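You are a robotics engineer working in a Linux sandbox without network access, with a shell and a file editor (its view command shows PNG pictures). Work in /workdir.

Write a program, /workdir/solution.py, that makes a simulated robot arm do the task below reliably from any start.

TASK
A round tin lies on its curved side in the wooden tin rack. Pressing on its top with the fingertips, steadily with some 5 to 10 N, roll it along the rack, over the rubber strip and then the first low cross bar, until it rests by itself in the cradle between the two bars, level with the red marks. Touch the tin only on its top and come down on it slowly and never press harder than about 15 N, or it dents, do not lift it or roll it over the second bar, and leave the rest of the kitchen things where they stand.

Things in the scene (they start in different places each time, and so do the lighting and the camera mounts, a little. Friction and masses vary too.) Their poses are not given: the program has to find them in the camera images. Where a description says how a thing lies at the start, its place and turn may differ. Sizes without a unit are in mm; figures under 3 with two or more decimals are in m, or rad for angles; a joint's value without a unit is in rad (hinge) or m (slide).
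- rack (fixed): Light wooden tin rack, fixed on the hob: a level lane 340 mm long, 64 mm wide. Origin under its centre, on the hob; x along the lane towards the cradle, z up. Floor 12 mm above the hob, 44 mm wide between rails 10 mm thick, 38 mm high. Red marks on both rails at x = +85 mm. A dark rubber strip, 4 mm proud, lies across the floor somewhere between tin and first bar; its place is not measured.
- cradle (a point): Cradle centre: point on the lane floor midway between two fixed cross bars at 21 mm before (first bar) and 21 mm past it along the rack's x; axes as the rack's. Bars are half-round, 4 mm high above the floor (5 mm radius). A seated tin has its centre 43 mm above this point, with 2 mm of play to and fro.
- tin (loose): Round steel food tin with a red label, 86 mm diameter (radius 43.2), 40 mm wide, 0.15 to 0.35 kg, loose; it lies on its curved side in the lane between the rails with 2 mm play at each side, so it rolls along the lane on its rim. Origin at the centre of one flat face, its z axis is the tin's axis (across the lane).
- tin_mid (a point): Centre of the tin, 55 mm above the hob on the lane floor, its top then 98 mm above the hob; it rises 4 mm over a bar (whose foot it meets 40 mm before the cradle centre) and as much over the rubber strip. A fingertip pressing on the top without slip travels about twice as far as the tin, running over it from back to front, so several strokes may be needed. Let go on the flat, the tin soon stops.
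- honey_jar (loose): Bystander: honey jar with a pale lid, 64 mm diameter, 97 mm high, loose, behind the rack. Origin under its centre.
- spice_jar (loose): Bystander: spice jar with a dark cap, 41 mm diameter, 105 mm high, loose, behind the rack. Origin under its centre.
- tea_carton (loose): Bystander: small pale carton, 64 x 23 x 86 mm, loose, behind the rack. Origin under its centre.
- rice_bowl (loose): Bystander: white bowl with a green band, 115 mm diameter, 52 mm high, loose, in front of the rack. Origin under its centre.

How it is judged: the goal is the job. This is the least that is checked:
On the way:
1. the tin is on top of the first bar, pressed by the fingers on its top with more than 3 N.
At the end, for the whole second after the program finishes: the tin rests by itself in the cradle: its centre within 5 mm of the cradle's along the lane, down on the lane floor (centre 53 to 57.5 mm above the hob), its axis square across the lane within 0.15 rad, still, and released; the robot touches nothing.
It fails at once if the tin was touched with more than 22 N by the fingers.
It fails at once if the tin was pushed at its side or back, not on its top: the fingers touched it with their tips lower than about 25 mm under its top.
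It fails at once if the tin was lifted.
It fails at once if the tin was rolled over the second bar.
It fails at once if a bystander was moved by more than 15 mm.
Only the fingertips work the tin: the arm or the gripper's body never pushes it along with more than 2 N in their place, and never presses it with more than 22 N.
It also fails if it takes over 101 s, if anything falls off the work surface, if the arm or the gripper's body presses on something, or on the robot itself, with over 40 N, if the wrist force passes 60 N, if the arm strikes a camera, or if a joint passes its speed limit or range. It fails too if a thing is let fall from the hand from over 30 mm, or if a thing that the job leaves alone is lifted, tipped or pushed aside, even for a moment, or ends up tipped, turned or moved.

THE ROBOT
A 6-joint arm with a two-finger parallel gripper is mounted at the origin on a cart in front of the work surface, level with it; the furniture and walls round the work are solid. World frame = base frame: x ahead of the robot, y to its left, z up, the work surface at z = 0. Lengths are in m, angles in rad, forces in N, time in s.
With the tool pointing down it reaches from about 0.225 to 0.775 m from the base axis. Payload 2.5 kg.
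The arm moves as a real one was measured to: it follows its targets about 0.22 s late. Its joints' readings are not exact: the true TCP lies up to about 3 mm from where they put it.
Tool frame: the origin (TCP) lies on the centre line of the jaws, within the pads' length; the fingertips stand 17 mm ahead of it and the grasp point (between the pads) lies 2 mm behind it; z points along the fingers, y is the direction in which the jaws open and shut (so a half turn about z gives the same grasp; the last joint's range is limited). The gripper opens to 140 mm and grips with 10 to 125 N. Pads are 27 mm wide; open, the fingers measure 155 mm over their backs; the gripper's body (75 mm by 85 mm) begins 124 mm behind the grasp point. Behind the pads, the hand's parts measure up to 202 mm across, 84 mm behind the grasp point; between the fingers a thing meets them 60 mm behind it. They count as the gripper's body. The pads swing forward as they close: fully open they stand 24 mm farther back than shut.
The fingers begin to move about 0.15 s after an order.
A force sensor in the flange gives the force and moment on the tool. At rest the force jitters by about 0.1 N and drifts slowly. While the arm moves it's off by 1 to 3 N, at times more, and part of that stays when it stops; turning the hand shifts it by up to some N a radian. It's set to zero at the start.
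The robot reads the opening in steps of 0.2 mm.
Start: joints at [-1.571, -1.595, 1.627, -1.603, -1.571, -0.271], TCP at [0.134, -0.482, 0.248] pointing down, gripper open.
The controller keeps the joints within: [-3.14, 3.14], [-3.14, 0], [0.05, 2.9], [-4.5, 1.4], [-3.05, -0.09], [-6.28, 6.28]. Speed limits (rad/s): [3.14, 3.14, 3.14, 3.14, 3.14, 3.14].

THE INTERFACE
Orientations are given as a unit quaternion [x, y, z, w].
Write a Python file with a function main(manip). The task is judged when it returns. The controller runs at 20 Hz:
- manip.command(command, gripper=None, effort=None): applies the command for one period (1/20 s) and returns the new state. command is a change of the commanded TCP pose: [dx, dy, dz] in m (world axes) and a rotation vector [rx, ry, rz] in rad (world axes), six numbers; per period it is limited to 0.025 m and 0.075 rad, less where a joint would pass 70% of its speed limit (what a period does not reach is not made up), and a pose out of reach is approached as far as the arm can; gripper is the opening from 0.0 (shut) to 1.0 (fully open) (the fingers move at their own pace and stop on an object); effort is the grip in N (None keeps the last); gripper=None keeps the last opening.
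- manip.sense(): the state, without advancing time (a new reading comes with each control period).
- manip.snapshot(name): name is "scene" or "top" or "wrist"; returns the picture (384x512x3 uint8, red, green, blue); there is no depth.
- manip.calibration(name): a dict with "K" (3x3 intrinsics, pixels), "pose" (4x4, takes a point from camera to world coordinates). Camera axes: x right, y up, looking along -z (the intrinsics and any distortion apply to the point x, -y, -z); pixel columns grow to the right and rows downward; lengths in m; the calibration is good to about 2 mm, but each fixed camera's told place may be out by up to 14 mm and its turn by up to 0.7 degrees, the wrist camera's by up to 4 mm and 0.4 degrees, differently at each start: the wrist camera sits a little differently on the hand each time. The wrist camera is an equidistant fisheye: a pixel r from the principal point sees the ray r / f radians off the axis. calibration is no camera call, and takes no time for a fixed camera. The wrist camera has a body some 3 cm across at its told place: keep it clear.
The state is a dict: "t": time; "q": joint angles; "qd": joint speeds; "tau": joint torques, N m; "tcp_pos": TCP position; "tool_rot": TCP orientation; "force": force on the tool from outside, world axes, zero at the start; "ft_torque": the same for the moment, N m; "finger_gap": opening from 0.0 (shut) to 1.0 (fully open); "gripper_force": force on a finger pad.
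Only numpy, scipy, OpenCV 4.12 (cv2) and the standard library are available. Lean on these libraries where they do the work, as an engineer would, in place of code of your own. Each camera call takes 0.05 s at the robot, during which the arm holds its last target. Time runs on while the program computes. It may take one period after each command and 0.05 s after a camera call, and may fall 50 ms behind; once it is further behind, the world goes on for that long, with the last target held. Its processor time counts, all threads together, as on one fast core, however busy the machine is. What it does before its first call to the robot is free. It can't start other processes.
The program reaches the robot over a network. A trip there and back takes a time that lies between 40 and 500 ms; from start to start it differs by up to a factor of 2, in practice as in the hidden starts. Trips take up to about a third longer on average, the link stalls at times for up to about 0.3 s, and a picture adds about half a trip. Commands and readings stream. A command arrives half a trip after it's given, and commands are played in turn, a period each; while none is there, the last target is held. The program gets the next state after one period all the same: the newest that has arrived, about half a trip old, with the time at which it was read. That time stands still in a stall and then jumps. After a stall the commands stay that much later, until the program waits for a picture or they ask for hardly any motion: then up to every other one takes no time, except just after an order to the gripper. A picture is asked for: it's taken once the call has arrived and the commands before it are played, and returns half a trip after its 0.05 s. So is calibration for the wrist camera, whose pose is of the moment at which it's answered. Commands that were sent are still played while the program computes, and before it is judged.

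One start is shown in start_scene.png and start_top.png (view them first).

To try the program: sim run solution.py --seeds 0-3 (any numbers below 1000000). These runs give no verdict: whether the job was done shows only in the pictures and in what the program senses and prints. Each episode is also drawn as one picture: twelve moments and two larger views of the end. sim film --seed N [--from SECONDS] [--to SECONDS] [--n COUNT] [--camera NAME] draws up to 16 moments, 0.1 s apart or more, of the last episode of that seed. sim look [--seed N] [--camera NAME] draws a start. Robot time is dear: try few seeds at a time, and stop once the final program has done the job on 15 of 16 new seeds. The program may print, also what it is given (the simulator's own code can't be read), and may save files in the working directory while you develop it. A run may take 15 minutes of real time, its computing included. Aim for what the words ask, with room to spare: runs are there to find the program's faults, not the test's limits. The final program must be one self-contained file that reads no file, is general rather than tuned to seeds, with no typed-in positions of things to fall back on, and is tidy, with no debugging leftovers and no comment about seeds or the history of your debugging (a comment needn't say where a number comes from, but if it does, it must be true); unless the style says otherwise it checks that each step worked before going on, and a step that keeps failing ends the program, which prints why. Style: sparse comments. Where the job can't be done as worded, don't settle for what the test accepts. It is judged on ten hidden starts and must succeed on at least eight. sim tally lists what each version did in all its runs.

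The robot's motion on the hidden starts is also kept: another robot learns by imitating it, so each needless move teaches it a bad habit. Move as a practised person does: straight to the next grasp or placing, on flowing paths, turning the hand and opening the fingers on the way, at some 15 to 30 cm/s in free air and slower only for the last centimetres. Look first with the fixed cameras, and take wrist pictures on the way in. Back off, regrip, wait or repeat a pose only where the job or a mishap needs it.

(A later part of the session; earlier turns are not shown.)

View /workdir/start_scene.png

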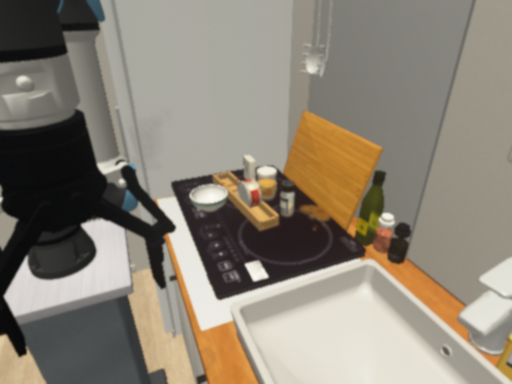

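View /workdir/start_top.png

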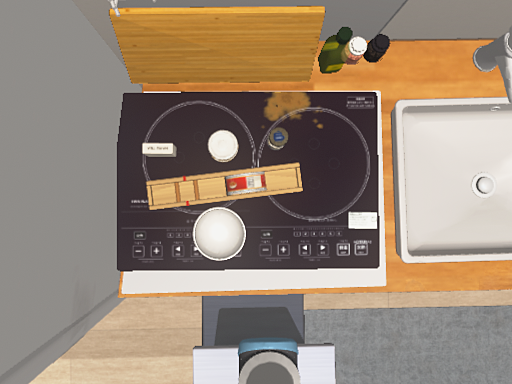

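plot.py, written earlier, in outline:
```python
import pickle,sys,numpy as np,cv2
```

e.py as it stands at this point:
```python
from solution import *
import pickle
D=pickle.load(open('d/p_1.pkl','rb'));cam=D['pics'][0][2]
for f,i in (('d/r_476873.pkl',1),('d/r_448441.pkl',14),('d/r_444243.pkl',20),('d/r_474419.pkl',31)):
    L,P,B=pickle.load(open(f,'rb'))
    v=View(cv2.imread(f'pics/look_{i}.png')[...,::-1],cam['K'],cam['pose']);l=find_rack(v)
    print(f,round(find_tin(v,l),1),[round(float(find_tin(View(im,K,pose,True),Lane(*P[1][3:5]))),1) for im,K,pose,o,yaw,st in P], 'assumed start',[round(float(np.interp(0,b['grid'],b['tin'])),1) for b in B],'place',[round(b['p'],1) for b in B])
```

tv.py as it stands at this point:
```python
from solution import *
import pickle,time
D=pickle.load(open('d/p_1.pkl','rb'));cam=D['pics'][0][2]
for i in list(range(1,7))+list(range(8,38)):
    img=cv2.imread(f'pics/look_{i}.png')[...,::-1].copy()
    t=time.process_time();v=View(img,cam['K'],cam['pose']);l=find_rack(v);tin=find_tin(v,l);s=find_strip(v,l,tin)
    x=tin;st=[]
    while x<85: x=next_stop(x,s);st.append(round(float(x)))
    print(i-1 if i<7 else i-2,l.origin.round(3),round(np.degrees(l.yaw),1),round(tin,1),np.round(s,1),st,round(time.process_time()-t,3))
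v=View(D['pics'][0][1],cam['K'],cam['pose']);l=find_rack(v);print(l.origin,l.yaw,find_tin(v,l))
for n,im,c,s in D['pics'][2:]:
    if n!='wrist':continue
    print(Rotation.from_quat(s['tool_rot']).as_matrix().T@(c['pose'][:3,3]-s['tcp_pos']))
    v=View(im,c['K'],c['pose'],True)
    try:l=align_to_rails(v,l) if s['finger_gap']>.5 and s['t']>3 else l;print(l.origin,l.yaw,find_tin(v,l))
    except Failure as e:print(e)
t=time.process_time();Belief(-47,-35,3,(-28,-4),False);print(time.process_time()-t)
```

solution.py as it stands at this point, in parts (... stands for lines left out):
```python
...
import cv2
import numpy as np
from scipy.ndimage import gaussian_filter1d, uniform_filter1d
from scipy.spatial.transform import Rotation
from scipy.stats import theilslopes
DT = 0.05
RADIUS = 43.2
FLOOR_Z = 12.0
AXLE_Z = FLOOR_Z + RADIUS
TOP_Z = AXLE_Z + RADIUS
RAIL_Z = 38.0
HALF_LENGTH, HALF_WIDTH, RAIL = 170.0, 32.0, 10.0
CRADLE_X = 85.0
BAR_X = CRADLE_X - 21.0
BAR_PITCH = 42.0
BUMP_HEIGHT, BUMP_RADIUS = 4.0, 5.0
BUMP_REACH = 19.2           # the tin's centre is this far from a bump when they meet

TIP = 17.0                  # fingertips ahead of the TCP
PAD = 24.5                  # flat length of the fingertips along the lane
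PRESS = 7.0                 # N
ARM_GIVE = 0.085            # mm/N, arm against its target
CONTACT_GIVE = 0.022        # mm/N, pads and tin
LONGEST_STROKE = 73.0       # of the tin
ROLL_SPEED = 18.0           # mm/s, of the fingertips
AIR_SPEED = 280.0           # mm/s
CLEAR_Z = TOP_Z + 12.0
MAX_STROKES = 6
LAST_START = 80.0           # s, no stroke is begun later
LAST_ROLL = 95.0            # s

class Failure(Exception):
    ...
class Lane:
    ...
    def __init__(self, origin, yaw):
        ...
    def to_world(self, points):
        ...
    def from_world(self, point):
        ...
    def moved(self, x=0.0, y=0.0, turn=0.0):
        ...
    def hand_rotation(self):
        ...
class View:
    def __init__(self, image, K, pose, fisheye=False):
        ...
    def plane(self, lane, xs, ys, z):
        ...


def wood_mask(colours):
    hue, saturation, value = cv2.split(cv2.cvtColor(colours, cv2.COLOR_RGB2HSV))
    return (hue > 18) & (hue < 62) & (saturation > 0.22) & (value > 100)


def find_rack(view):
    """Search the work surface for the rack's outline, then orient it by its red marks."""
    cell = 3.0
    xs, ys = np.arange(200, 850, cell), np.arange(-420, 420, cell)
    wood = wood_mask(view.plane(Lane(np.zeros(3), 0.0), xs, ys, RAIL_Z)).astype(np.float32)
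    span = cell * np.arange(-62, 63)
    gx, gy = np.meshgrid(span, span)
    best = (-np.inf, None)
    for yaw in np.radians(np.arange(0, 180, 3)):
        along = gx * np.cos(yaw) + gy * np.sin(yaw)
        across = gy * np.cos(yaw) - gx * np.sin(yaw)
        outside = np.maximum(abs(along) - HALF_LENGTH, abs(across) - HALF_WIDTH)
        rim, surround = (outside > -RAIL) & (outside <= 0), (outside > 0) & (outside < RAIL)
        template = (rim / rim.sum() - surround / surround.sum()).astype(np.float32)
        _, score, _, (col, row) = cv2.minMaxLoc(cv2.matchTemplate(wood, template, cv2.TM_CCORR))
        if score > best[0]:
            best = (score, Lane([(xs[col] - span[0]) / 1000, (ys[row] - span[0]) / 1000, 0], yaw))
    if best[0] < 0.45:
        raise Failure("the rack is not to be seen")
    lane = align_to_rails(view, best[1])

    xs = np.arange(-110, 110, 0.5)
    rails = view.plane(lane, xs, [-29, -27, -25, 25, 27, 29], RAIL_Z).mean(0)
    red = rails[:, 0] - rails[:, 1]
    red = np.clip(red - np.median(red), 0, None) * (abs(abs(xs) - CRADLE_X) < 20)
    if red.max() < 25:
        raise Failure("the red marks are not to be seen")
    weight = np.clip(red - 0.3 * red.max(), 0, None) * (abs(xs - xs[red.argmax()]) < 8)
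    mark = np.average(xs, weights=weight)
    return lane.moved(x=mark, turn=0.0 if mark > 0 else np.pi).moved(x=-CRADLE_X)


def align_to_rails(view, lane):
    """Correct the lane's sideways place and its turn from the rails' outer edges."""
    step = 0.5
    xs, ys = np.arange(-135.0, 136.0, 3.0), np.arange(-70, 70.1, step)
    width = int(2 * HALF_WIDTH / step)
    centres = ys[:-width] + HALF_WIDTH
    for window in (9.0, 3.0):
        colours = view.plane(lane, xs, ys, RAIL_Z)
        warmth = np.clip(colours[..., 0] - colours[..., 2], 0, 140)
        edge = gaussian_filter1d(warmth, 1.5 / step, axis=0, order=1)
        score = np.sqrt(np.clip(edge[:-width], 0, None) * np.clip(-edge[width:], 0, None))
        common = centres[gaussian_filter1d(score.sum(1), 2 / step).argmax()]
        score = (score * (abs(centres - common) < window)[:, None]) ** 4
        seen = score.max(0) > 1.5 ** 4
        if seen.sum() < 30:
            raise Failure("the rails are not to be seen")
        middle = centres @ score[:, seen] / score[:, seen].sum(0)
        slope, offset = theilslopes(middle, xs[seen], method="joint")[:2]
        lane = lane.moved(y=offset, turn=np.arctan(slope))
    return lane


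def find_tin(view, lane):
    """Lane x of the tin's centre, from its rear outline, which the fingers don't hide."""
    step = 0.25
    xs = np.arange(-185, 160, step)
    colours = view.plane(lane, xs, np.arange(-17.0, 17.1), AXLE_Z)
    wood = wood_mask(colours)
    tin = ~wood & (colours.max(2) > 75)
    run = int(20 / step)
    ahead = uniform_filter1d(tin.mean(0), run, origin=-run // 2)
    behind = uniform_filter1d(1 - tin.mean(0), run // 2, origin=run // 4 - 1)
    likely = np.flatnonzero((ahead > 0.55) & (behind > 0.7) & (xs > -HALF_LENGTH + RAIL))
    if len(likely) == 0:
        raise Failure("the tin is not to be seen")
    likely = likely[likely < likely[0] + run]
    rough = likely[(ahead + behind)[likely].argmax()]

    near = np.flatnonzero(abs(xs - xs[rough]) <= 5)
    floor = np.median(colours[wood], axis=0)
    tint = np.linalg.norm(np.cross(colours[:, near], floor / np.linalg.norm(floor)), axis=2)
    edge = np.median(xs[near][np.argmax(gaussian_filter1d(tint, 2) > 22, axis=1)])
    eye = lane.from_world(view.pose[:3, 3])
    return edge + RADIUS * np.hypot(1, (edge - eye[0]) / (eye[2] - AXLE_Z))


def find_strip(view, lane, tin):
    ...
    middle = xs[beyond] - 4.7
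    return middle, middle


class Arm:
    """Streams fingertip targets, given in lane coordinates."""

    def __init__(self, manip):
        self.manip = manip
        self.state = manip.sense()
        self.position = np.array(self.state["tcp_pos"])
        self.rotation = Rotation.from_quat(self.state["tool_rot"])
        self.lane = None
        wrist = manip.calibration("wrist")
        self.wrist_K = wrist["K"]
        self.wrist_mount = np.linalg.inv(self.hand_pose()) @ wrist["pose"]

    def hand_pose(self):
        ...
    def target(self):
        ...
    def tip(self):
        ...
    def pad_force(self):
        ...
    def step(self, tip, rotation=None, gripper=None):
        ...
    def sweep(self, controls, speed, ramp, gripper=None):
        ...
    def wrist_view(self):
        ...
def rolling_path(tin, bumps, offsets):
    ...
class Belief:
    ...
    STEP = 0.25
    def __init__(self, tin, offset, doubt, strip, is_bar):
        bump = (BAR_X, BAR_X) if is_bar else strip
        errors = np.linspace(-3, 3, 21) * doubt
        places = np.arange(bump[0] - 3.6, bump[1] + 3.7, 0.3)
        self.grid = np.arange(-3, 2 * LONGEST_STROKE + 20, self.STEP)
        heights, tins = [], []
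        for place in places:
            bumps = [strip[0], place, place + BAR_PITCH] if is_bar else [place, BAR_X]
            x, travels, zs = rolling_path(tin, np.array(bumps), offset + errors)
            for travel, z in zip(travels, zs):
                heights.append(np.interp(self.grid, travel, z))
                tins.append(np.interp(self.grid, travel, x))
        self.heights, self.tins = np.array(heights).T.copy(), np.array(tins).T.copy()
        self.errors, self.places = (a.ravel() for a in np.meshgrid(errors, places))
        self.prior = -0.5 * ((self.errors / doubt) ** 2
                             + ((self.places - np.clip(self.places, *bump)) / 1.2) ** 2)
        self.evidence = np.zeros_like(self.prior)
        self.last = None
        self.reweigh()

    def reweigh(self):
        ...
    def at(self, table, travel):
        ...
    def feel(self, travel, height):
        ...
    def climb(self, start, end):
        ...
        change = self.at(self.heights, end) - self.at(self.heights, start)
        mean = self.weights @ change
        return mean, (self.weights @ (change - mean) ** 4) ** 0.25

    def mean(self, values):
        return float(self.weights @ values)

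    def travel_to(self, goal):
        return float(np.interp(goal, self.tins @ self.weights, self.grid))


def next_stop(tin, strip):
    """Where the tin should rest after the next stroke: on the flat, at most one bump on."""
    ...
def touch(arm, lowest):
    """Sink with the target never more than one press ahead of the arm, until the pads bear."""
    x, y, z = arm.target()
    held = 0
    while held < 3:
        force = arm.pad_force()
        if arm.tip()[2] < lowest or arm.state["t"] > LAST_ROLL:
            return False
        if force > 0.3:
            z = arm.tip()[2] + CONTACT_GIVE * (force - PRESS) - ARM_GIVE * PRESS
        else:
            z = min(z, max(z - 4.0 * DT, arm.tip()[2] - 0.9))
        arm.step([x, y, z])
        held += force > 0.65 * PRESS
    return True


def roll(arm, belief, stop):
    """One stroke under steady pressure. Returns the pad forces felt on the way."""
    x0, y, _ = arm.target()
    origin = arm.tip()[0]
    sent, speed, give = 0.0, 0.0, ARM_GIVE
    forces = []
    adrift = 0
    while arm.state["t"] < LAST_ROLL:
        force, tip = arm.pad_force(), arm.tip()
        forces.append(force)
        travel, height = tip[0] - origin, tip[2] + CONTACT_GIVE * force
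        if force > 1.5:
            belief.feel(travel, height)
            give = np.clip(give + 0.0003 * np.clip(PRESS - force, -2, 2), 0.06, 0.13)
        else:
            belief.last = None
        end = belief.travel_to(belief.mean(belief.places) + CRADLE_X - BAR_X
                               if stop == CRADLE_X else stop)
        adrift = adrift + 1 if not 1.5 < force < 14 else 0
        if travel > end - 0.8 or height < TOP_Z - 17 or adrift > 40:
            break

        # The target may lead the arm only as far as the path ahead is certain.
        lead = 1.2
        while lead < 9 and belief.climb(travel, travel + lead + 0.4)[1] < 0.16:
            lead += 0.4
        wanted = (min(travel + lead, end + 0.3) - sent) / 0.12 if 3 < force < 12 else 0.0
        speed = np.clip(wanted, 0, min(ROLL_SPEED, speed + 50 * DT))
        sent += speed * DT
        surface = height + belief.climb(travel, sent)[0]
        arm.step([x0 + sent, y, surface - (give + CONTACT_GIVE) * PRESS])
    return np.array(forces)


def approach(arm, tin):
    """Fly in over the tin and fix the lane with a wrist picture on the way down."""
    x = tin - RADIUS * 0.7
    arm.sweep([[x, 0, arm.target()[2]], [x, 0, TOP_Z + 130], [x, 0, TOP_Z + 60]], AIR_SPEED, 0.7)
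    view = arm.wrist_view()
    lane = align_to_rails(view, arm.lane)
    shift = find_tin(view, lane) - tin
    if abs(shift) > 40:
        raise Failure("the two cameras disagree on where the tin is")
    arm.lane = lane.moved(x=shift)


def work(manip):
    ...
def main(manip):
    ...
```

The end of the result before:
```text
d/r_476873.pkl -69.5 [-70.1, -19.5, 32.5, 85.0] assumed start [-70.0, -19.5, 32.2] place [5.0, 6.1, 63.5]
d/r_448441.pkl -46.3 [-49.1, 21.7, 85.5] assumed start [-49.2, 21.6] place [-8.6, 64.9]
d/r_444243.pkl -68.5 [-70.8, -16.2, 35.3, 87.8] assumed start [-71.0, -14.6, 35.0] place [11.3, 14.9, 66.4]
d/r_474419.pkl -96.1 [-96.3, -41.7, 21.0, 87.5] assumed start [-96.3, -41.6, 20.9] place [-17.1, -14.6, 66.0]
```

```bash
cd /workdir; cat > probe.py <<'E'
import pickle
def main(m):
    c=m.calibration('top');pickle.dump((m.snapshot('top'),c),open('d/t_%d.pkl'%int(abs(c['pose'][0,3])*1e6),'wb'))
E
sim run probe.py --seeds 0,12,18,29 >/dev/null; cat > e.py <<'E'
from solution import *
import pickle
from plot import panel
out=[]
for f,tr in (('476873',-69.5),('448441',-49.9),('444243',-73.3),('474419',-98.3)):
    im,cam=pickle.load(open(f'd/t_{f}.pkl','rb'));v=View(im,cam['K'],cam['pose']);l=find_rack(v);t=find_tin(v,l)
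    xs=np.arange(-190,190,.25);r=v.plane(l,xs,[-29,-27,-25,25,27,29],38).mean(0)[:,0];g=gaussian_filter1d(r,4,order=1)
    a=xs[:200][g[:200].argmax()];b=xs[-200:][g[-200:].argmin()]
    c=v.plane(l,xs,np.arange(-15,16.),14).mean(0)[:,1];c=gaussian_filter1d(c,10)
    bars=[xs[m][c[m].argmin()] for m in (abs(xs-64)<10,abs(xs-106)<10)]
    print(f,cam['K'][0,0],l.from_world(cam['pose'][:3,3]).round(),'tin',round(t,1),'true',tr,'ends',a,b,bars)
    p=v.plane(l,tr+np.arange(-60,60,.16),np.arange(-30,30,.16),AXLE_Z).astype(np.uint8)[...,::-1].copy();p[:60,[105,645]]=(0,255,0);out.append(p)
cv2.imwrite('m.png',np.vstack([np.hstack(out[:2]),np.hstack(out[2:])]))
E
python3 e.py
```

View /workdir/m.png

```text
476873 619.4557456709119 [ -37.   59. 1380.] tin -69.5 true -69.5 ends -170.5 170.0 [np.float64(62.75), np.float64(104.75)]
448441 619.4557456709119 [ -98.  113. 1398.] tin -49.0 true -49.9 ends -169.5 169.0 [np.float64(63.75), np.float64(105.5)]
444243 619.4557456709119 [-110.   25. 1388.] tin -70.8 true -73.3 ends -167.25 168.25 [np.float64(63.25), np.float64(105.0)]
474419 619.4557456709119 [ 100.  103. 1381.] tin -96.1 true -98.3 ends -167.5 168.75 [np.float64(64.75), np.float64(106.25)]
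```

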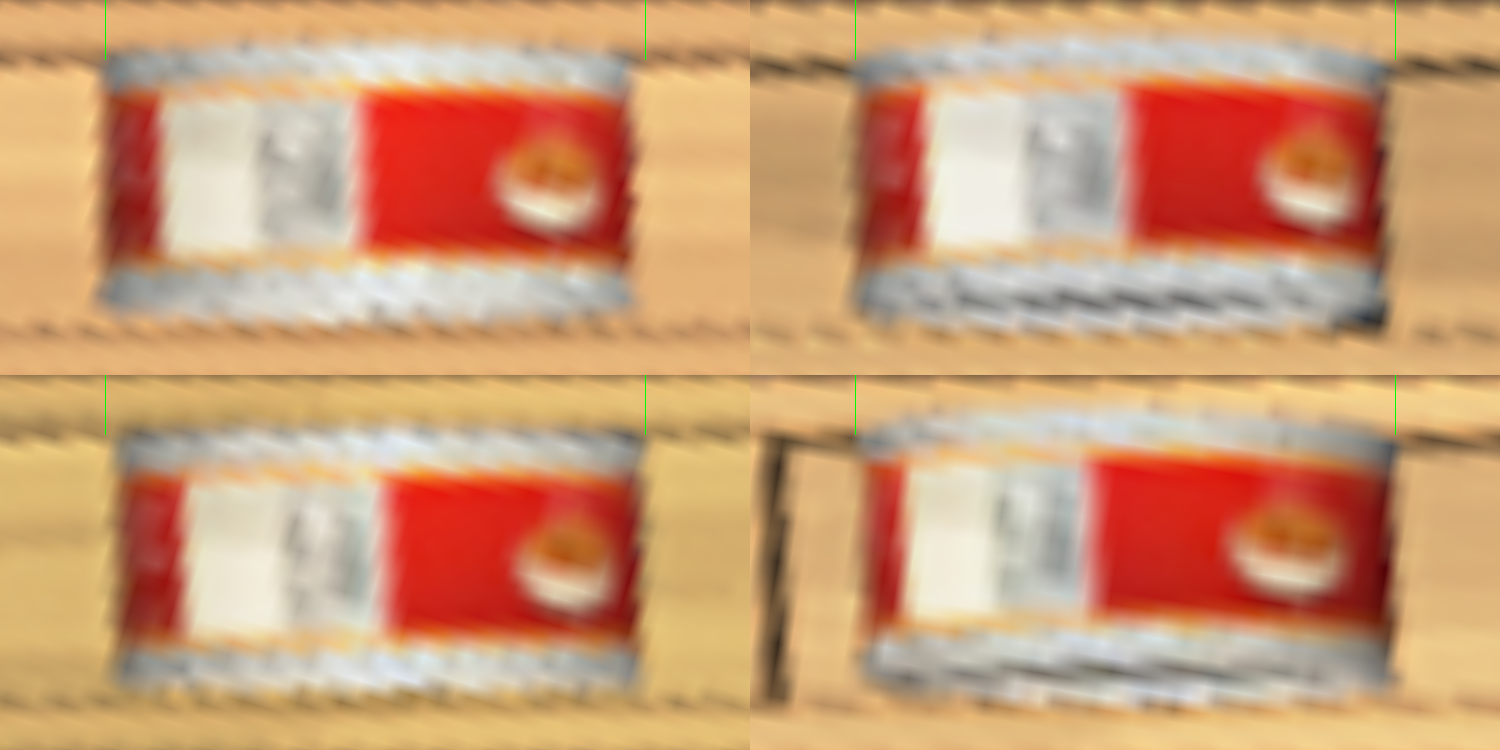

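```bash
cd /workdir; python3 - <<'E'
s=open('solution.py').read()
def rep(a,b):
    global s
    assert s.count(a)==1,a
    s=s.replace(a,b)
rep("PAD = 24.5 ","PAD = 25.0 ")
rep("ROLL_SPEED = 18.0            #","ROLL_SPEED = 18.0           #")
rep("TIP = 17.0 ","RAIL_LINES = [-29, -27, -25, 25, 27, 29]\n\nTIP = 17.0 ")
rep("when they meet\n\n","when they meet\n")
rep("""    lane = align_to_rails(view, best[1])
""","""    lane = scale_to_length(view, align_to_rails(view, best[1]))
""")
rep("[-29, -27, -25, 25, 27, 29], RAIL_Z)","RAIL_LINES, RAIL_Z)")
rep("""        colours = view.plane(lane, xs, ys, RAIL_Z)
        warmth = np.clip(colours[..., 0] - colours[..., 2], 0, 140)
        edge = gaussian_filter1d(warmth, 1.5 / step, axis=0, order=1)
""","""        edge = gaussian_filter1d(warmth(view.plane(lane, xs, ys, RAIL_Z)), 1.5 / step, axis=0, order=1)
""")
rep("def find_rack(","""def warmth(colours):
    return np.clip(colours[..., 0] - colours[..., 2], 0, 140)


def find_rack(""")
rep("def find_tin(",'''def scale_to_length(view, lane):
    """Slide the lane along the line of sight until the rack shows its true length."""
    xs = np.arange(-14, 14, 0.25) + HALF_LENGTH
    length = 0.0
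    for side in (-1, 1):
        profile = warmth(view.plane(lane, side * xs, RAIL_LINES, RAIL_Z)).mean(0)
        length += xs[gaussian_filter1d(profile, 6, order=1).argmin()]
    stretch = np.clip(2 * HALF_LENGTH / length - 1, -0.02, 0.02)
    sight = lane.to_world([0, 0, RAIL_Z]) - view.pose[:3, 3]
    return Lane(lane.origin + stretch * sight, lane.yaw)


def find_tin(''')
rep("np.arange(bump[0] - 3.6, bump[1] + 3.7, 0.3)","np.arange(bump[0] - 5.1, bump[1] + 5.2, 0.3)")
rep("""    held = 0
    while held < 3:""","""    deadline = arm.state["t"] + 12
    held = 0
    while held < 3:""")
rep("""arm.state["t"] > LAST_ROLL:
            return False""","""arm.state["t"] > deadline:
            return False""")
rep("""        wanted = (min(travel + lead, end + 0.3) - sent) / 0.12 if 3 < force < 12 else 0.0
        speed = np.clip(wanted, 0, min(ROLL_SPEED, speed + 50 * DT))
""","""        room = max(min(travel + lead, end + 0.3) - sent, 0.0) if 3 < force < 12 else 0.0
        speed = min(speed + 0.35 * (min(room / 0.14, ROLL_SPEED) - speed), room / DT)
""")
rep("while lead < 9 and","while lead < 10 and")
i=s.index("def approach(");j=s.index("def main(")
s=s[:i]+'''def survey(manip):
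    """The lane, the tin's x and the strip's range of x, from the top camera."""
    top = manip.calibration("top")
    view = View(manip.snapshot("top"), top["K"], top["pose"])
    lane = find_rack(view)
    tin = find_tin(view, lane)
    return Lane(lane.origin * [1, 1, 0], lane.yaw), tin, find_strip(view, lane, tin)


def touch_offset(distance):
    """Where to come down, from the tin's centre, for a stroke that is even about its top."""
    angle = max(distance + 1 - PAD, 0) / 2 / RADIUS
    return -PAD / 2 - RADIUS * np.sin(angle), angle


def approach(arm, tin, x):
    """Fly in to above lane x and fix the lane with a wrist picture on the way down."""
    arm.sweep([[x, 0, arm.target()[2]], [x, 0, TOP_Z + 130], [x, 0, TOP_Z + 60]], AIR_SPEED, 0.7)
    view = arm.wrist_view()
    lane = align_to_rails(view, arm.lane)
    shift = find_tin(view, lane) - tin
    if abs(shift) > 45:
        raise Failure("the two cameras disagree on where the tin is")
    arm.lane = lane.moved(x=shift)


def work(manip):
    lane, tin, strip = survey(manip)
    print(f"tin at {tin:.1f} mm, strip at {strip[0]:.1f} to {strip[1]:.1f} mm")
    arm = Arm(manip, lane)
    approach(arm, tin, tin + touch_offset(next_stop(tin, strip) - tin)[0])

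    bias_x, bias_z = 0.0, 0.0       # where the fingertips read to be, less where they are
    doubt = 3.0
    for stroke in range(1, MAX_STROKES + 1):
        stop = next_stop(tin, strip)
        offset, angle = touch_offset(stop - tin)
        belief = Belief(tin, offset, doubt, strip, is_bar=stop == CRADLE_X)
        x, z = tin + offset + bias_x, belief.touch_height() + bias_z
        clear = CLEAR_Z + bias_z
        near = z + doubt * (1.5 + 2 * np.tan(angle))
        arm.sweep([[x, 0, clear + 4], [x, 0, clear], [x, 0, near]], 150, 0.45,
                  gripper=0.0 if stroke == 1 else None)

        if touch(arm, z - 9):
            touched = arm.tip()[2] + CONTACT_GIVE * arm.pad_force()
            forces = roll(arm, belief, stop)
            bias_x -= belief.mean(belief.errors)
            bias_z = touched - belief.touch_height()
            doubt = 1.3
            outcome = f"pressed with {min(forces):.1f} to {max(forces):.1f} N"
        else:
            outcome = "did not feel the tin"
        arm.sweep([[*arm.target()[:2], clear + 4]], 100, 0.3)

        tin = find_tin(arm.wrist_view(), arm.lane)
        if stop != CRADLE_X and tin > belief.mean(belief.places):
            strip = (belief.mean(belief.places),) * 2
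        print(f"stroke {stroke}: {outcome}, tin at {tin:.1f} mm (aim {stop:.1f})")
        if abs(tin - CRADLE_X) < 5:
            print("the tin rests in the cradle")
            return
        if tin > CRADLE_X:
            raise Failure("the tin lies beyond the cradle")
        if arm.state["t"] > LAST_START:
            raise Failure("no time is left for another stroke")
    raise Failure(f"the tin is still short of the cradle after {MAX_STROKES} strokes")


'''+s[j:]
rep("def __init__(self, manip):","def __init__(self, manip, lane):")
rep("self.lane = None","self.lane = lane")
rep("    def travel_to(","""    def touch_height(self):
        return self.mean(self.at(self.heights, 0.0))

    def travel_to(""")
rep("return np.array(forces)","return forces")
rep("""    forces = []
""","""    forces = [arm.pad_force()]
""")
open('solution.py','w').write(s)
E
python3 e.py; python3 tv.py | head -36 | cut -c1-80
cat solution.py wrap.py > dev.py; sim run dev.py --seeds 18,28,11 | tee out; python3 plot.py $(grep -o 'd/r_.*pkl' out|sed -n 2p)
```

View /workdir/m.png

```text
476873 619.4557456709119 [ -37.   59. 1380.] tin -69.5 true -69.5 ends -170.5 170.0 [np.float64(62.75), np.float64(104.75)]
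448441 619.4557456709119 [ -98.  113. 1398.] tin -49.0 true -49.9 ends -169.5 169.0 [np.float64(63.75), np.float64(105.5)]
444243 619.4557456709119 [-110.   25. 1388.] tin -70.8 true -73.3 ends -167.25 168.25 [np.float64(63.25), np.float64(105.0)]
474419 619.4557456709119 [ 100.  103. 1381.] tin -96.1 true -98.3 ends -167.5 168.75 [np.float64(64.75), np.float64(106.25)]
0 [0.545 0.077 0.   ] 70.0 -69.5 [5.1 5.1] [-20, 32, 85] 0.157
1 [ 0.569 -0.002  0.   ] 108.9 -70.3 [-12. -12.] [-37, 24, 85] 0.179
2 [0.54  0.022 0.   ] 75.0 -80.0 [-0.9 -0.9] [-26, 29, 85] 0.162
3 [0.564 0.063 0.   ] 93.9 -57.2 [-18. -18.] [14, 85] 0.145
4 [0.564 0.071 0.   ] 74.6 -51.5 [-1.8 -1.8] [-27, 29, 85] 0.145
5 [ 0.553 -0.008  0.   ] 82.1 -92.6 [-18.5 -18.5] [-44, 21, 85] 0.155
6 [ 0.576 -0.032  0.   ] 83.5 -58.9 [12.3 12.3] [-13, 38, 85] 0.143
7 [0.569 0.035 0.   ] 79.7 -57.4 [-12.2 -12.2] [14, 85] 0.141
8 [0.553 0.024 0.   ] 102.9 -91.4 [8.4 8.4] [-26, 34, 85] 0.154
9 [0.547 0.009 0.   ] 100.2 -94.8 [2.8 2.8] [-28, 29, 85] 0.22
10 [0.573 0.029 0.   ] 77.2 -72.6 [-2.9 -2.9] [-28, 28, 85] 0.174
11 [ 0.535 -0.051  0.   ] 70.4 -47.4 [-28.2  -7.1] [19, 85] 0.15
12 [0.596 0.122 0.   ] 75.3 -46.3 [-27.1  -0.5] [25, 85] 0.15
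13 [0.603 0.073 0.   ] 81.2 -49.0 [-29.8  -5.1] [20, 85] 0.204
14 [0.549 0.028 0.   ] 105.7 -74.9 [-0.8 -0.8] [-26, 29, 85] 0.224
15 [0.505 0.099 0.   ] 71.9 -75.0 [-3.9 -3.9] [-29, 28, 85] 0.245
16 [ 0.586 -0.021  0.   ] 83.9 -93.3 [0.2 0.2] [-27, 29, 85] 0.229
17 [0.549 0.1   0.   ] 85.6 -59.8 [-15.7 -15.7] [13, 85] 0.222
18 [0.51 0.13 0.  ] 73.5 -68.5 [11.5 11.5] [-15, 37, 85] 0.161
19 [ 0.549 -0.012  0.   ] 73.3 -78.4 [-10.1 -10.1] [-35, 25, 85] 0.145
20 [0.557 0.081 0.   ] 91.9 -60.2 [-7. -7.] [-32, 26, 85] 0.152
21 [0.548 0.062 0.   ] 71.9 -43.2 [0.4 0.4] [26, 85] 0.142
22 [ 0.537 -0.035  0.   ] 95.2 -92.6 [-5.1 -5.1] [-30, 27, 85] 0.166
23 [0.557 0.103 0.   ] 72.7 -56.5 [1.5 1.5] [-24, 31, 85] 0.16
24 [ 0.588 -0.057  0.   ] 89.8 -58.7 [-3.4 -3.4] [-29, 28, 85] 0.14
25 [ 0.586 -0.003  0.   ] 83.4 -88.9 [-19.9 -19.9] [-45, 20, 85] 0.14
26 [ 0.529 -0.026  0.   ] 98.5 -66.5 [6. 6.] [-19, 33, 85] 0.126
27 [ 0.557 -0.018  0.   ] 81.5 -78.9 [11.2 11.2] [-20, 36, 85] 0.143
28 [0.539 0.006 0.   ] 72.4 -70.3 [-20.7 -20.7] [-46, 20, 85] 0.135
29 [ 0.562 -0.058  0.   ] 80.3 -96.1 [-17.2 -17.2] [-42, 21, 85] 0.146
30 [0.569 0.051 0.   ] 92.6 -74.6 [5.7 5.7] [-19, 33, 85] 0.168
31 [0.563 0.013 0.   ] 88.4 -43.3 [2.2 2.2] [27, 85] 0.164
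32 [0.572 0.118 0.   ] 82.9 -52.0 [1.8 1.8] [-23, 31, 85] 0.148
33 [0.522 0.066 0.   ] 80.3 -85.6 [-1.9 -1.9] [-27, 29, 85] 0.143
34 [0.519 0.071 0.   ] 97.4 -69.7 [-5.4 -5.4] [-31, 27, 85] 0.143
35 [ 0.575 -0.061  0.   ] 107.4 -53.1 [-18. -18.] [16, 85] 0.146
seed 18: ran (41.42 s, 0.06 s of it while the program computed)
  peaks (forces smoothed over 0.04 s; joint_speed as a share of its limit): {'wrist_N': 8.55, 'joint_speed': 0.33}
  printed:
    tin at -70.8 mm, strip at 11.3 to 11.3 mm
    stroke 1: tin to -16.0 mm (aim -16.0, felt -16.3), pressed with 6.4 to 8.4 N, t = 14.8 s
    DBG -2.4549329344669206 1.5895904441023987 11.250602311703826 -27.559882147514294
    stroke 2: tin to 36.8 mm (aim 36.5, felt 36.2), pressed with 5.8 to 8.3 N, t = 27.6 s
    DBG -2.348993832558407 1.578818187277463 13.61112982471495 -26.45266102801031
    stroke 3: tin to 87.5 mm (aim 85.0, felt 87.5), pressed with 5.6 to 7.9 N, t = 40.1 s
    DBG -2.4593476489047883 1.5129718741187332 66.78861654074221 -24.44186091464747
    the tin rests in the cradle
    d/r_444243.pkl
seed 28: ran (40.82 s, 0.11 s of it while the program computed)
  peaks (forces smoothed over 0.04 s; joint_speed as a share of its limit): {'wrist_N': 9.02, 'joint_speed': 0.31}
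  printed:
    tin at -69.8 mm, strip at -20.6 to -20.6 mm
    stroke 1: tin to -45.1 mm (aim -45.8, felt -46.1), pressed with 6.3 to 8.9 N, t = 10.4 s
    DBG 1.0941045096501694 1.3184184898156985 -20.55214941997314 -12.506342399578378
    stroke 2: tin to 19.5 mm (aim 20.0, felt 19.6), pressed with 5.6 to 8.5 N, t = 25.1 s
    DBG 2.9242874640966896 1.7780229057647006 -18.662666277995235 -32.223319494336366
    stroke 3: tin to 86.5 mm (aim 85.0, felt 85.6), pressed with 5.4 to 8.3 N, t = 39.5 s
    DBG 3.8789720471835203 1.8670763985888357 64.89185752549861 -32.448544931490176
    the tin rests in the cradle
    d/r_438758.pkl
seed 11: ran (41.09 s, 0.16 s of it while the program computed)
  peaks (forces smoothed over 0.04 s; joint_speed as a share of its limit): {'wrist_N': 9.56, 'joint_speed': 0.31}
  printed:
    tin at -46.2 mm, strip at -27.0 to -5.6 mm
    stroke 1: tin to 21.2 mm (aim 19.6, felt 19.2), pressed with 5.6 to 9.5 N, t = 23.7 s
    DBG -1.6530313429047359 1.8647359172418305 -15.533743609737394 -32.57426387669162
    stroke 2: tin to 86.7 mm (aim 85.0, felt 87.5), pressed with 5.4 to 7.9 N, t = 39.7 s
    DBG -2.778752950438755 1.9661348008881703 66.89523684632594 -31.664983326194108
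    the tin rests in the cradle
    d/r_444073.pkl
seed 11 drawn, picture: /workdir/pics/film_13_11.png
seed 18 drawn, picture: /workdir/pics/film_13_18.png
seed 28 drawn, picture: /workdir/pics/film_13_28.png
3 run
Traceback (most recent call last):
  File "<stdin>", line 7, in <module>
  File "<stdin>", line 4, in rep
AssertionError: ROLL_SPEED = 18.0            #
```

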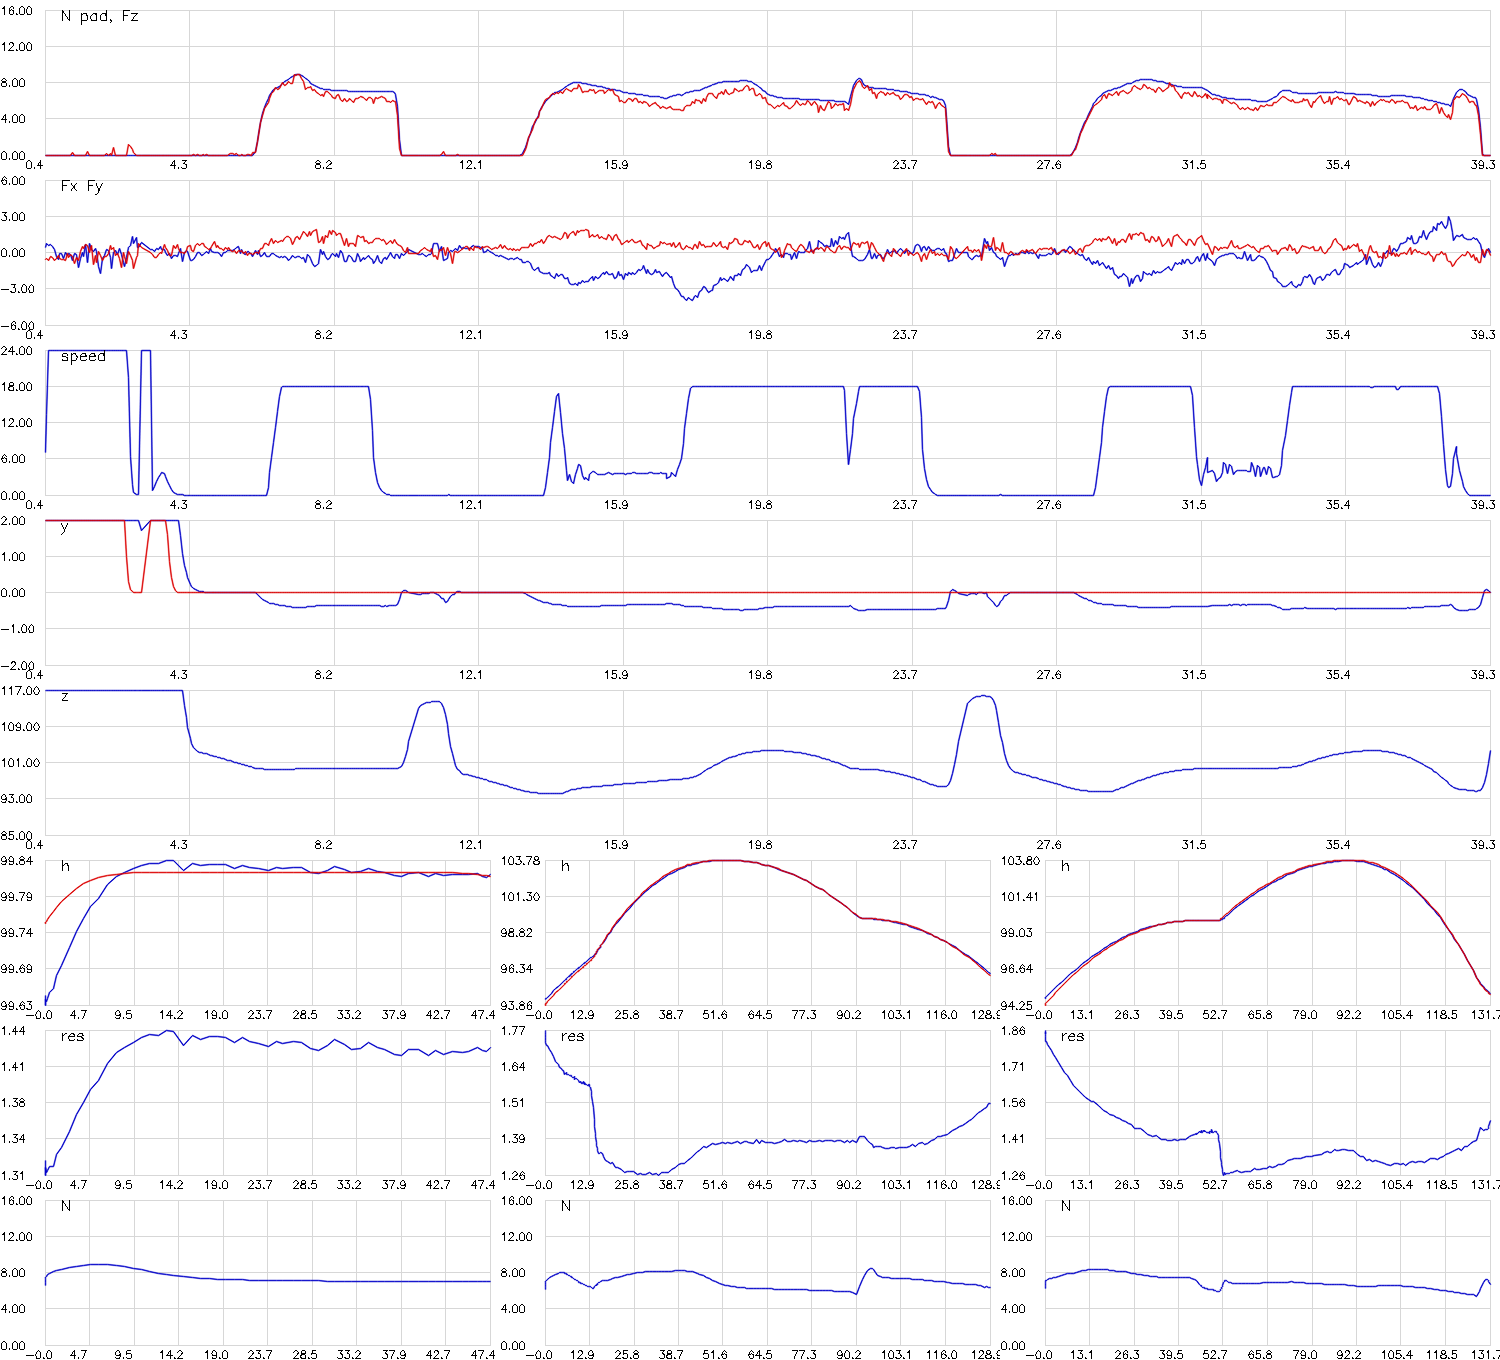

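```bash
cd /workdir; cat > ed.py <<'E'
s=open('solution.py').read()
def rep(a,b):
    global s
    assert s.count(a)==1,a
    s=s.replace(a,b)
rep("PAD = 24.5 ","PAD = 25.0 ")
rep("when they meet\n\n","when they meet\nRAIL_LINES = [-29, -27, -25, 25, 27, 29]\n\n")
rep("""    lane = align_to_rails(view, best[1])
""","""    lane = scale_to_length(view, align_to_rails(view, best[1]))
""")
rep("[-29, -27, -25, 25, 27, 29], RAIL_Z)","RAIL_LINES, RAIL_Z)")
rep("""        colours = view.plane(lane, xs, ys, RAIL_Z)
        warmth = np.clip(colours[..., 0] - colours[..., 2], 0, 140)
        edge = gaussian_filter1d(warmth, 1.5 / step, axis=0, order=1)
""","""        colours = view.plane(lane, xs, ys, RAIL_Z)
        edge = gaussian_filter1d(warmth(colours), 1.5 / step, axis=0, order=1)
""")
rep("def find_rack(","""def warmth(colours):
    return np.clip(colours[..., 0] - colours[..., 2], 0, 140)


def find_rack(""")
rep("def find_tin(",'''def scale_to_length(view, lane):
    """Slide the lane along the line of sight until the rack shows its true length."""
    xs = np.arange(-14, 14, 0.25) + HALF_LENGTH
    length = 0.0
    for side in (-1, 1):
        profile = warmth(view.plane(lane, side * xs, RAIL_LINES, RAIL_Z)).mean(0)
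        length += xs[gaussian_filter1d(profile, 6, order=1).argmin()]
    stretch = np.clip(2 * HALF_LENGTH / length - 1, -0.02, 0.02)
    sight = lane.to_world([0, 0, RAIL_Z]) - view.pose[:3, 3]
    return Lane(lane.origin + stretch * sight, lane.yaw)


def find_tin(''')
rep("np.arange(bump[0] - 3.6, bump[1] + 3.7, 0.3)","np.arange(bump[0] - 5.1, bump[1] + 5.2, 0.3)")
rep("""    held = 0
    while held < 3:""","""    deadline = arm.state["t"] + 12
    held = 0
    while held < 3:""")
rep("""arm.state["t"] > LAST_ROLL:
            return False""","""arm.state["t"] > deadline:
            return False""")
rep("""        wanted = (min(travel + lead, end + 0.3) - sent) / 0.12 if 3 < force < 12 else 0.0
        speed = np.clip(wanted, 0, min(ROLL_SPEED, speed + 50 * DT))
""","""        room = max(min(travel + lead, end + 0.3) - sent, 0.0) if 3 < force < 12 else 0.0
        speed = min(speed + 0.35 * (min(room / 0.14, ROLL_SPEED) - speed), room / DT)
""")
rep("while lead < 9 and","while lead < 10 and")
i=s.index("def approach(");j=s.index("def main(")
s=s[:i]+'''def survey(manip):
    """The lane, the tin's x and the strip's range of x, from the top camera."""
    top = manip.calibration("top")
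    view = View(manip.snapshot("top"), top["K"], top["pose"])
    lane = find_rack(view)
    tin = find_tin(view, lane)
    return Lane(lane.origin * [1, 1, 0], lane.yaw), tin, find_strip(view, lane, tin)


def touch_point(distance):
    """Offset from the tin's centre and angle from its top at which to begin a stroke,
    so that it ends as far past the top."""
    angle = max(distance + 1 - PAD, 0) / 2 / RADIUS
    return -PAD / 2 - RADIUS * np.sin(angle), angle


def approach(arm, tin, x):
    """Fly in to above lane x and fix the lane with a wrist picture on the way down."""
    arm.sweep([[x, 0, arm.target()[2]], [x, 0, TOP_Z + 130], [x, 0, TOP_Z + 60]], AIR_SPEED, 0.7)
    view = arm.wrist_view()
    lane = align_to_rails(view, arm.lane)
    shift = find_tin(view, lane) - tin
    if abs(shift) > 45:
        raise Failure("the two cameras disagree on where the tin is")
    arm.lane = lane.moved(x=shift)


def work(manip):
    lane, tin, strip = survey(manip)
    print(f"tin at {tin:.1f} mm, strip at {strip[0]:.1f} to {strip[1]:.1f} mm")
    arm = Arm(manip, lane)
    approach(arm, tin, tin + touch_point(next_stop(tin, strip) - tin)[0])

    bias_x, bias_z = 0.0, 0.0       # where the fingertips read to be, less where they are
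    doubt = 3.0
    for stroke in range(1, MAX_STROKES + 1):
        stop = next_stop(tin, strip)
        offset, angle = touch_point(stop - tin)
        belief = Belief(tin, offset, doubt, strip, is_bar=stop == CRADLE_X)
        x, z = tin + offset + bias_x, belief.touch_height() + bias_z
        clear = CLEAR_Z + bias_z
        near = z + doubt * (1.5 + 2 * np.tan(angle))
        arm.sweep([[x, 0, clear + 4], [x, 0, clear], [x, 0, near]], 150, 0.45,
                  gripper=0.0 if stroke == 1 else None)

        if touch(arm, z - 9):
            touched = arm.tip()[2] + CONTACT_GIVE * arm.pad_force()
            forces = roll(arm, belief, stop)
            bias_x -= belief.mean(belief.errors)
            bias_z = touched - belief.touch_height()
            doubt = 1.3
            outcome = f"pressed with {min(forces):.1f} to {max(forces):.1f} N"
        else:
            outcome = "did not feel the tin"
        arm.sweep([[*arm.target()[:2], clear + 4]], 100, 0.3)

        tin = find_tin(arm.wrist_view(), arm.lane)
        if stop != CRADLE_X and tin > belief.mean(belief.places):
            strip = (belief.mean(belief.places),) * 2
        print(f"stroke {stroke}: {outcome}, tin at {tin:.1f} mm (aim {stop:.1f})")
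        if abs(tin - CRADLE_X) < 5:
            print("the tin rests in the cradle")
            return
        if tin > CRADLE_X:
            raise Failure("the tin lies beyond the cradle")
        if arm.state["t"] > LAST_START:
            raise Failure("no time is left for another stroke")
    raise Failure(f"the tin is still short of the cradle after {MAX_STROKES} strokes")


'''+s[j:]
rep("def __init__(self, manip):","def __init__(self, manip, lane):")
rep("self.lane = None","self.lane = lane")
rep("    def travel_to(","""    def touch_height(self):
        return self.mean(self.at(self.heights, 0.0))

    def travel_to(""")
rep("return np.array(forces)","return forces")
rep("""    forces = []
""","""    forces = [arm.pad_force()]
""")
open('solution.py','w').write(s)
E
python3 ed.py && python3 e.py && python3 tv.py | head -36 | cut -c1-80 && cat solution.py wrap.py > dev.py && sim run dev.py --seeds 32,35 | tee out; python3 plot.py $(grep -o 'd/r_.*pkl' out|sed -n 1p)
```

View /workdir/m.png

```text
476873 619.4557456709119 [ -37.   59. 1378.] tin -69.2 true -69.5 ends -170.0 169.75 [np.float64(62.75), np.float64(104.75)]
448441 619.4557456709119 [ -98.  113. 1403.] tin -49.5 true -49.9 ends -170.5 169.25 [np.float64(63.5), np.float64(105.75)]
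444243 619.4557456709119 [-113.   25. 1405.] tin -73.3 true -73.3 ends -170.5 169.5 [np.float64(63.0), np.float64(105.0)]
474419 619.4557456709119 [ 100.  104. 1395.] tin -98.6 true -98.3 ends -170.0 169.75 [np.float64(64.5), np.float64(106.5)]
0 [0.545 0.077 0.002] 70.0 -69.2 [5.1 5.1] [-20, 32, 85] 0.185
1 [ 0.568 -0.002  0.005] 108.9 -69.5 [-11.5 -11.5] [-37, 24, 85] 0.174
2 [ 0.541  0.023 -0.021] 75.0 -83.3 [-2.2 -2.2] [-27, 29, 85] 0.185
3 [ 0.565  0.064 -0.014] 93.9 -59.2 [-19. -19.] [13, 85] 0.179
4 [0.563 0.07  0.004] 74.6 -51.0 [-1.5 -1.5] [-27, 29, 85] 0.179
5 [ 0.555 -0.007 -0.024] 82.1 -96.8 [-20.3 -20.3] [-45, 20, 85] 0.181
6 [ 0.578 -0.032 -0.017] 83.5 -61.1 [11.3 11.3] [-14, 36, 85] 0.181
7 [0.568 0.035 0.01 ] 79.7 -55.9 [-11.4 -11.4] [15, 85] 0.178
8 [ 0.553  0.024 -0.012] 102.9 -93.4 [7.7 7.7] [-27, 33, 85] 0.19
9 [ 0.548  0.01  -0.017] 100.2 -97.5 [1.8 1.8] [-29, 28, 85] 0.191
10 [ 0.576  0.03  -0.027] 77.2 -76.6 [-4.7 -4.7] [-30, 28, 85] 0.178
11 [ 0.534 -0.051  0.007] 70.4 -46.4 [-27.2  -6.1] [19, 85] 0.17
12 [ 0.599  0.125 -0.026] 75.3 -49.5 [-30.3  -3.8] [21, 85] 0.182
13 [0.603 0.073 0.001] 81.2 -49.0 [-29.8  -5.1] [20, 85] 0.168
14 [0.548 0.027 0.007] 105.7 -73.7 [-0.6 -0.6] [-26, 30, 85] 0.137
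15 [0.505 0.098 0.009] 71.9 -73.5 [-3.1 -3.1] [-28, 28, 85] 0.144
16 [ 0.588 -0.021 -0.02 ] 83.9 -96.5 [-1.1 -1.1] [-29, 28, 85] 0.145
17 [0.549 0.1   0.01 ] 85.6 -58.5 [-14.9 -14.9] [13, 85] 0.13
18 [ 0.511  0.132 -0.027] 73.5 -72.5 [10.2 10.2] [-17, 35, 85] 0.131
19 [ 0.55  -0.012 -0.024] 73.3 -82.2 [-11.9 -11.9] [-37, 24, 85] 0.129
20 [ 0.558  0.082 -0.016] 91.9 -62.5 [-8. -8.] [-33, 26, 85] 0.142
21 [ 0.55   0.063 -0.025] 71.9 -46.5 [-0.9 -0.9] [24, 85] 0.14
22 [ 0.538 -0.036 -0.024] 95.2 -96.6 [-6.6 -6.6] [-32, 27, 85] 0.144
23 [ 0.559  0.105 -0.023] 72.7 -59.8 [-0.1 -0.1] [-25, 30, 85] 0.139
24 [ 0.588 -0.057  0.001] 89.8 -58.4 [-3.4 -3.4] [-29, 28, 85] 0.15
25 [ 0.588 -0.003 -0.021] 83.4 -92.1 [-21.5 -21.5] [-47, 19, 85] 0.128
26 [ 0.529 -0.026 -0.013] 98.5 -68.5 [5.2 5.2] [-20, 33, 85] 0.177
27 [ 0.559 -0.017 -0.027] 81.5 -83.1 [9.9 9.9] [-22, 35, 85] 0.22
28 [0.539 0.006 0.001] 72.4 -70.0 [-20.5 -20.5] [-46, 20, 85] 0.218
29 [ 0.563 -0.059 -0.013] 80.3 -98.3 [-18. -18.] [-43, 21, 85] 0.223
30 [ 0.57   0.052 -0.022] 92.6 -77.8 [4.4 4.4] [-21, 32, 85] 0.217
31 [ 0.565  0.013 -0.018] 88.4 -45.6 [1.1 1.1] [26, 85] 0.188
32 [ 0.573  0.119 -0.011] 82.9 -53.5 [1.2 1.2] [-24, 31, 85] 0.13
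33 [ 0.523  0.067 -0.018] 80.3 -88.4 [-2.9 -2.9] [-28, 28, 85] 0.13
34 [ 0.519  0.072 -0.006] 97.4 -70.7 [-5.6 -5.6] [-31, 27, 85] 0.212
35 [ 0.576 -0.061 -0.006] 107.4 -54.1 [-18.5 -18.5] [15, 85] 0.218
seed 32: ran (40.67 s, 0.08 s of it while the program computed)
  peaks (forces smoothed over 0.04 s; joint_speed as a share of its limit): {'wrist_N': 8.69, 'joint_speed': 0.28}
  printed:
    tin at -53.5 mm, strip at 1.1 to 1.1 mm
    stroke 1: pressed with 6.2 to 7.5 N, tin at -24.1 mm (aim -24.1)
    stroke 2: pressed with 5.5 to 8.6 N, tin at 30.2 mm (aim 30.4)
    stroke 3: pressed with 5.6 to 7.8 N, tin at 85.5 mm (aim 85.0)
    the tin rests in the cradle
    d/r_465361.pkl
seed 35: ran (36.72 s, 0.09 s of it while the program computed)
  peaks (forces smoothed over 0.04 s; joint_speed as a share of its limit): {'wrist_N': 8.92, 'joint_speed': 0.19}
  printed:
    tin at -54.1 mm, strip at -18.5 to -18.5 mm
    stroke 1: pressed with 5.0 to 8.7 N, tin at 17.5 mm (aim 15.5)
    stroke 2: pressed with 5.2 to 8.4 N, tin at 87.0 mm (aim 85.0)
    the tin rests in the cradle
    d/r_465919.pkl
seed 32 drawn, picture: /workdir/pics/film_15_32.png
seed 35 drawn, picture: /workdir/pics/film_15_35.png
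2 run
```

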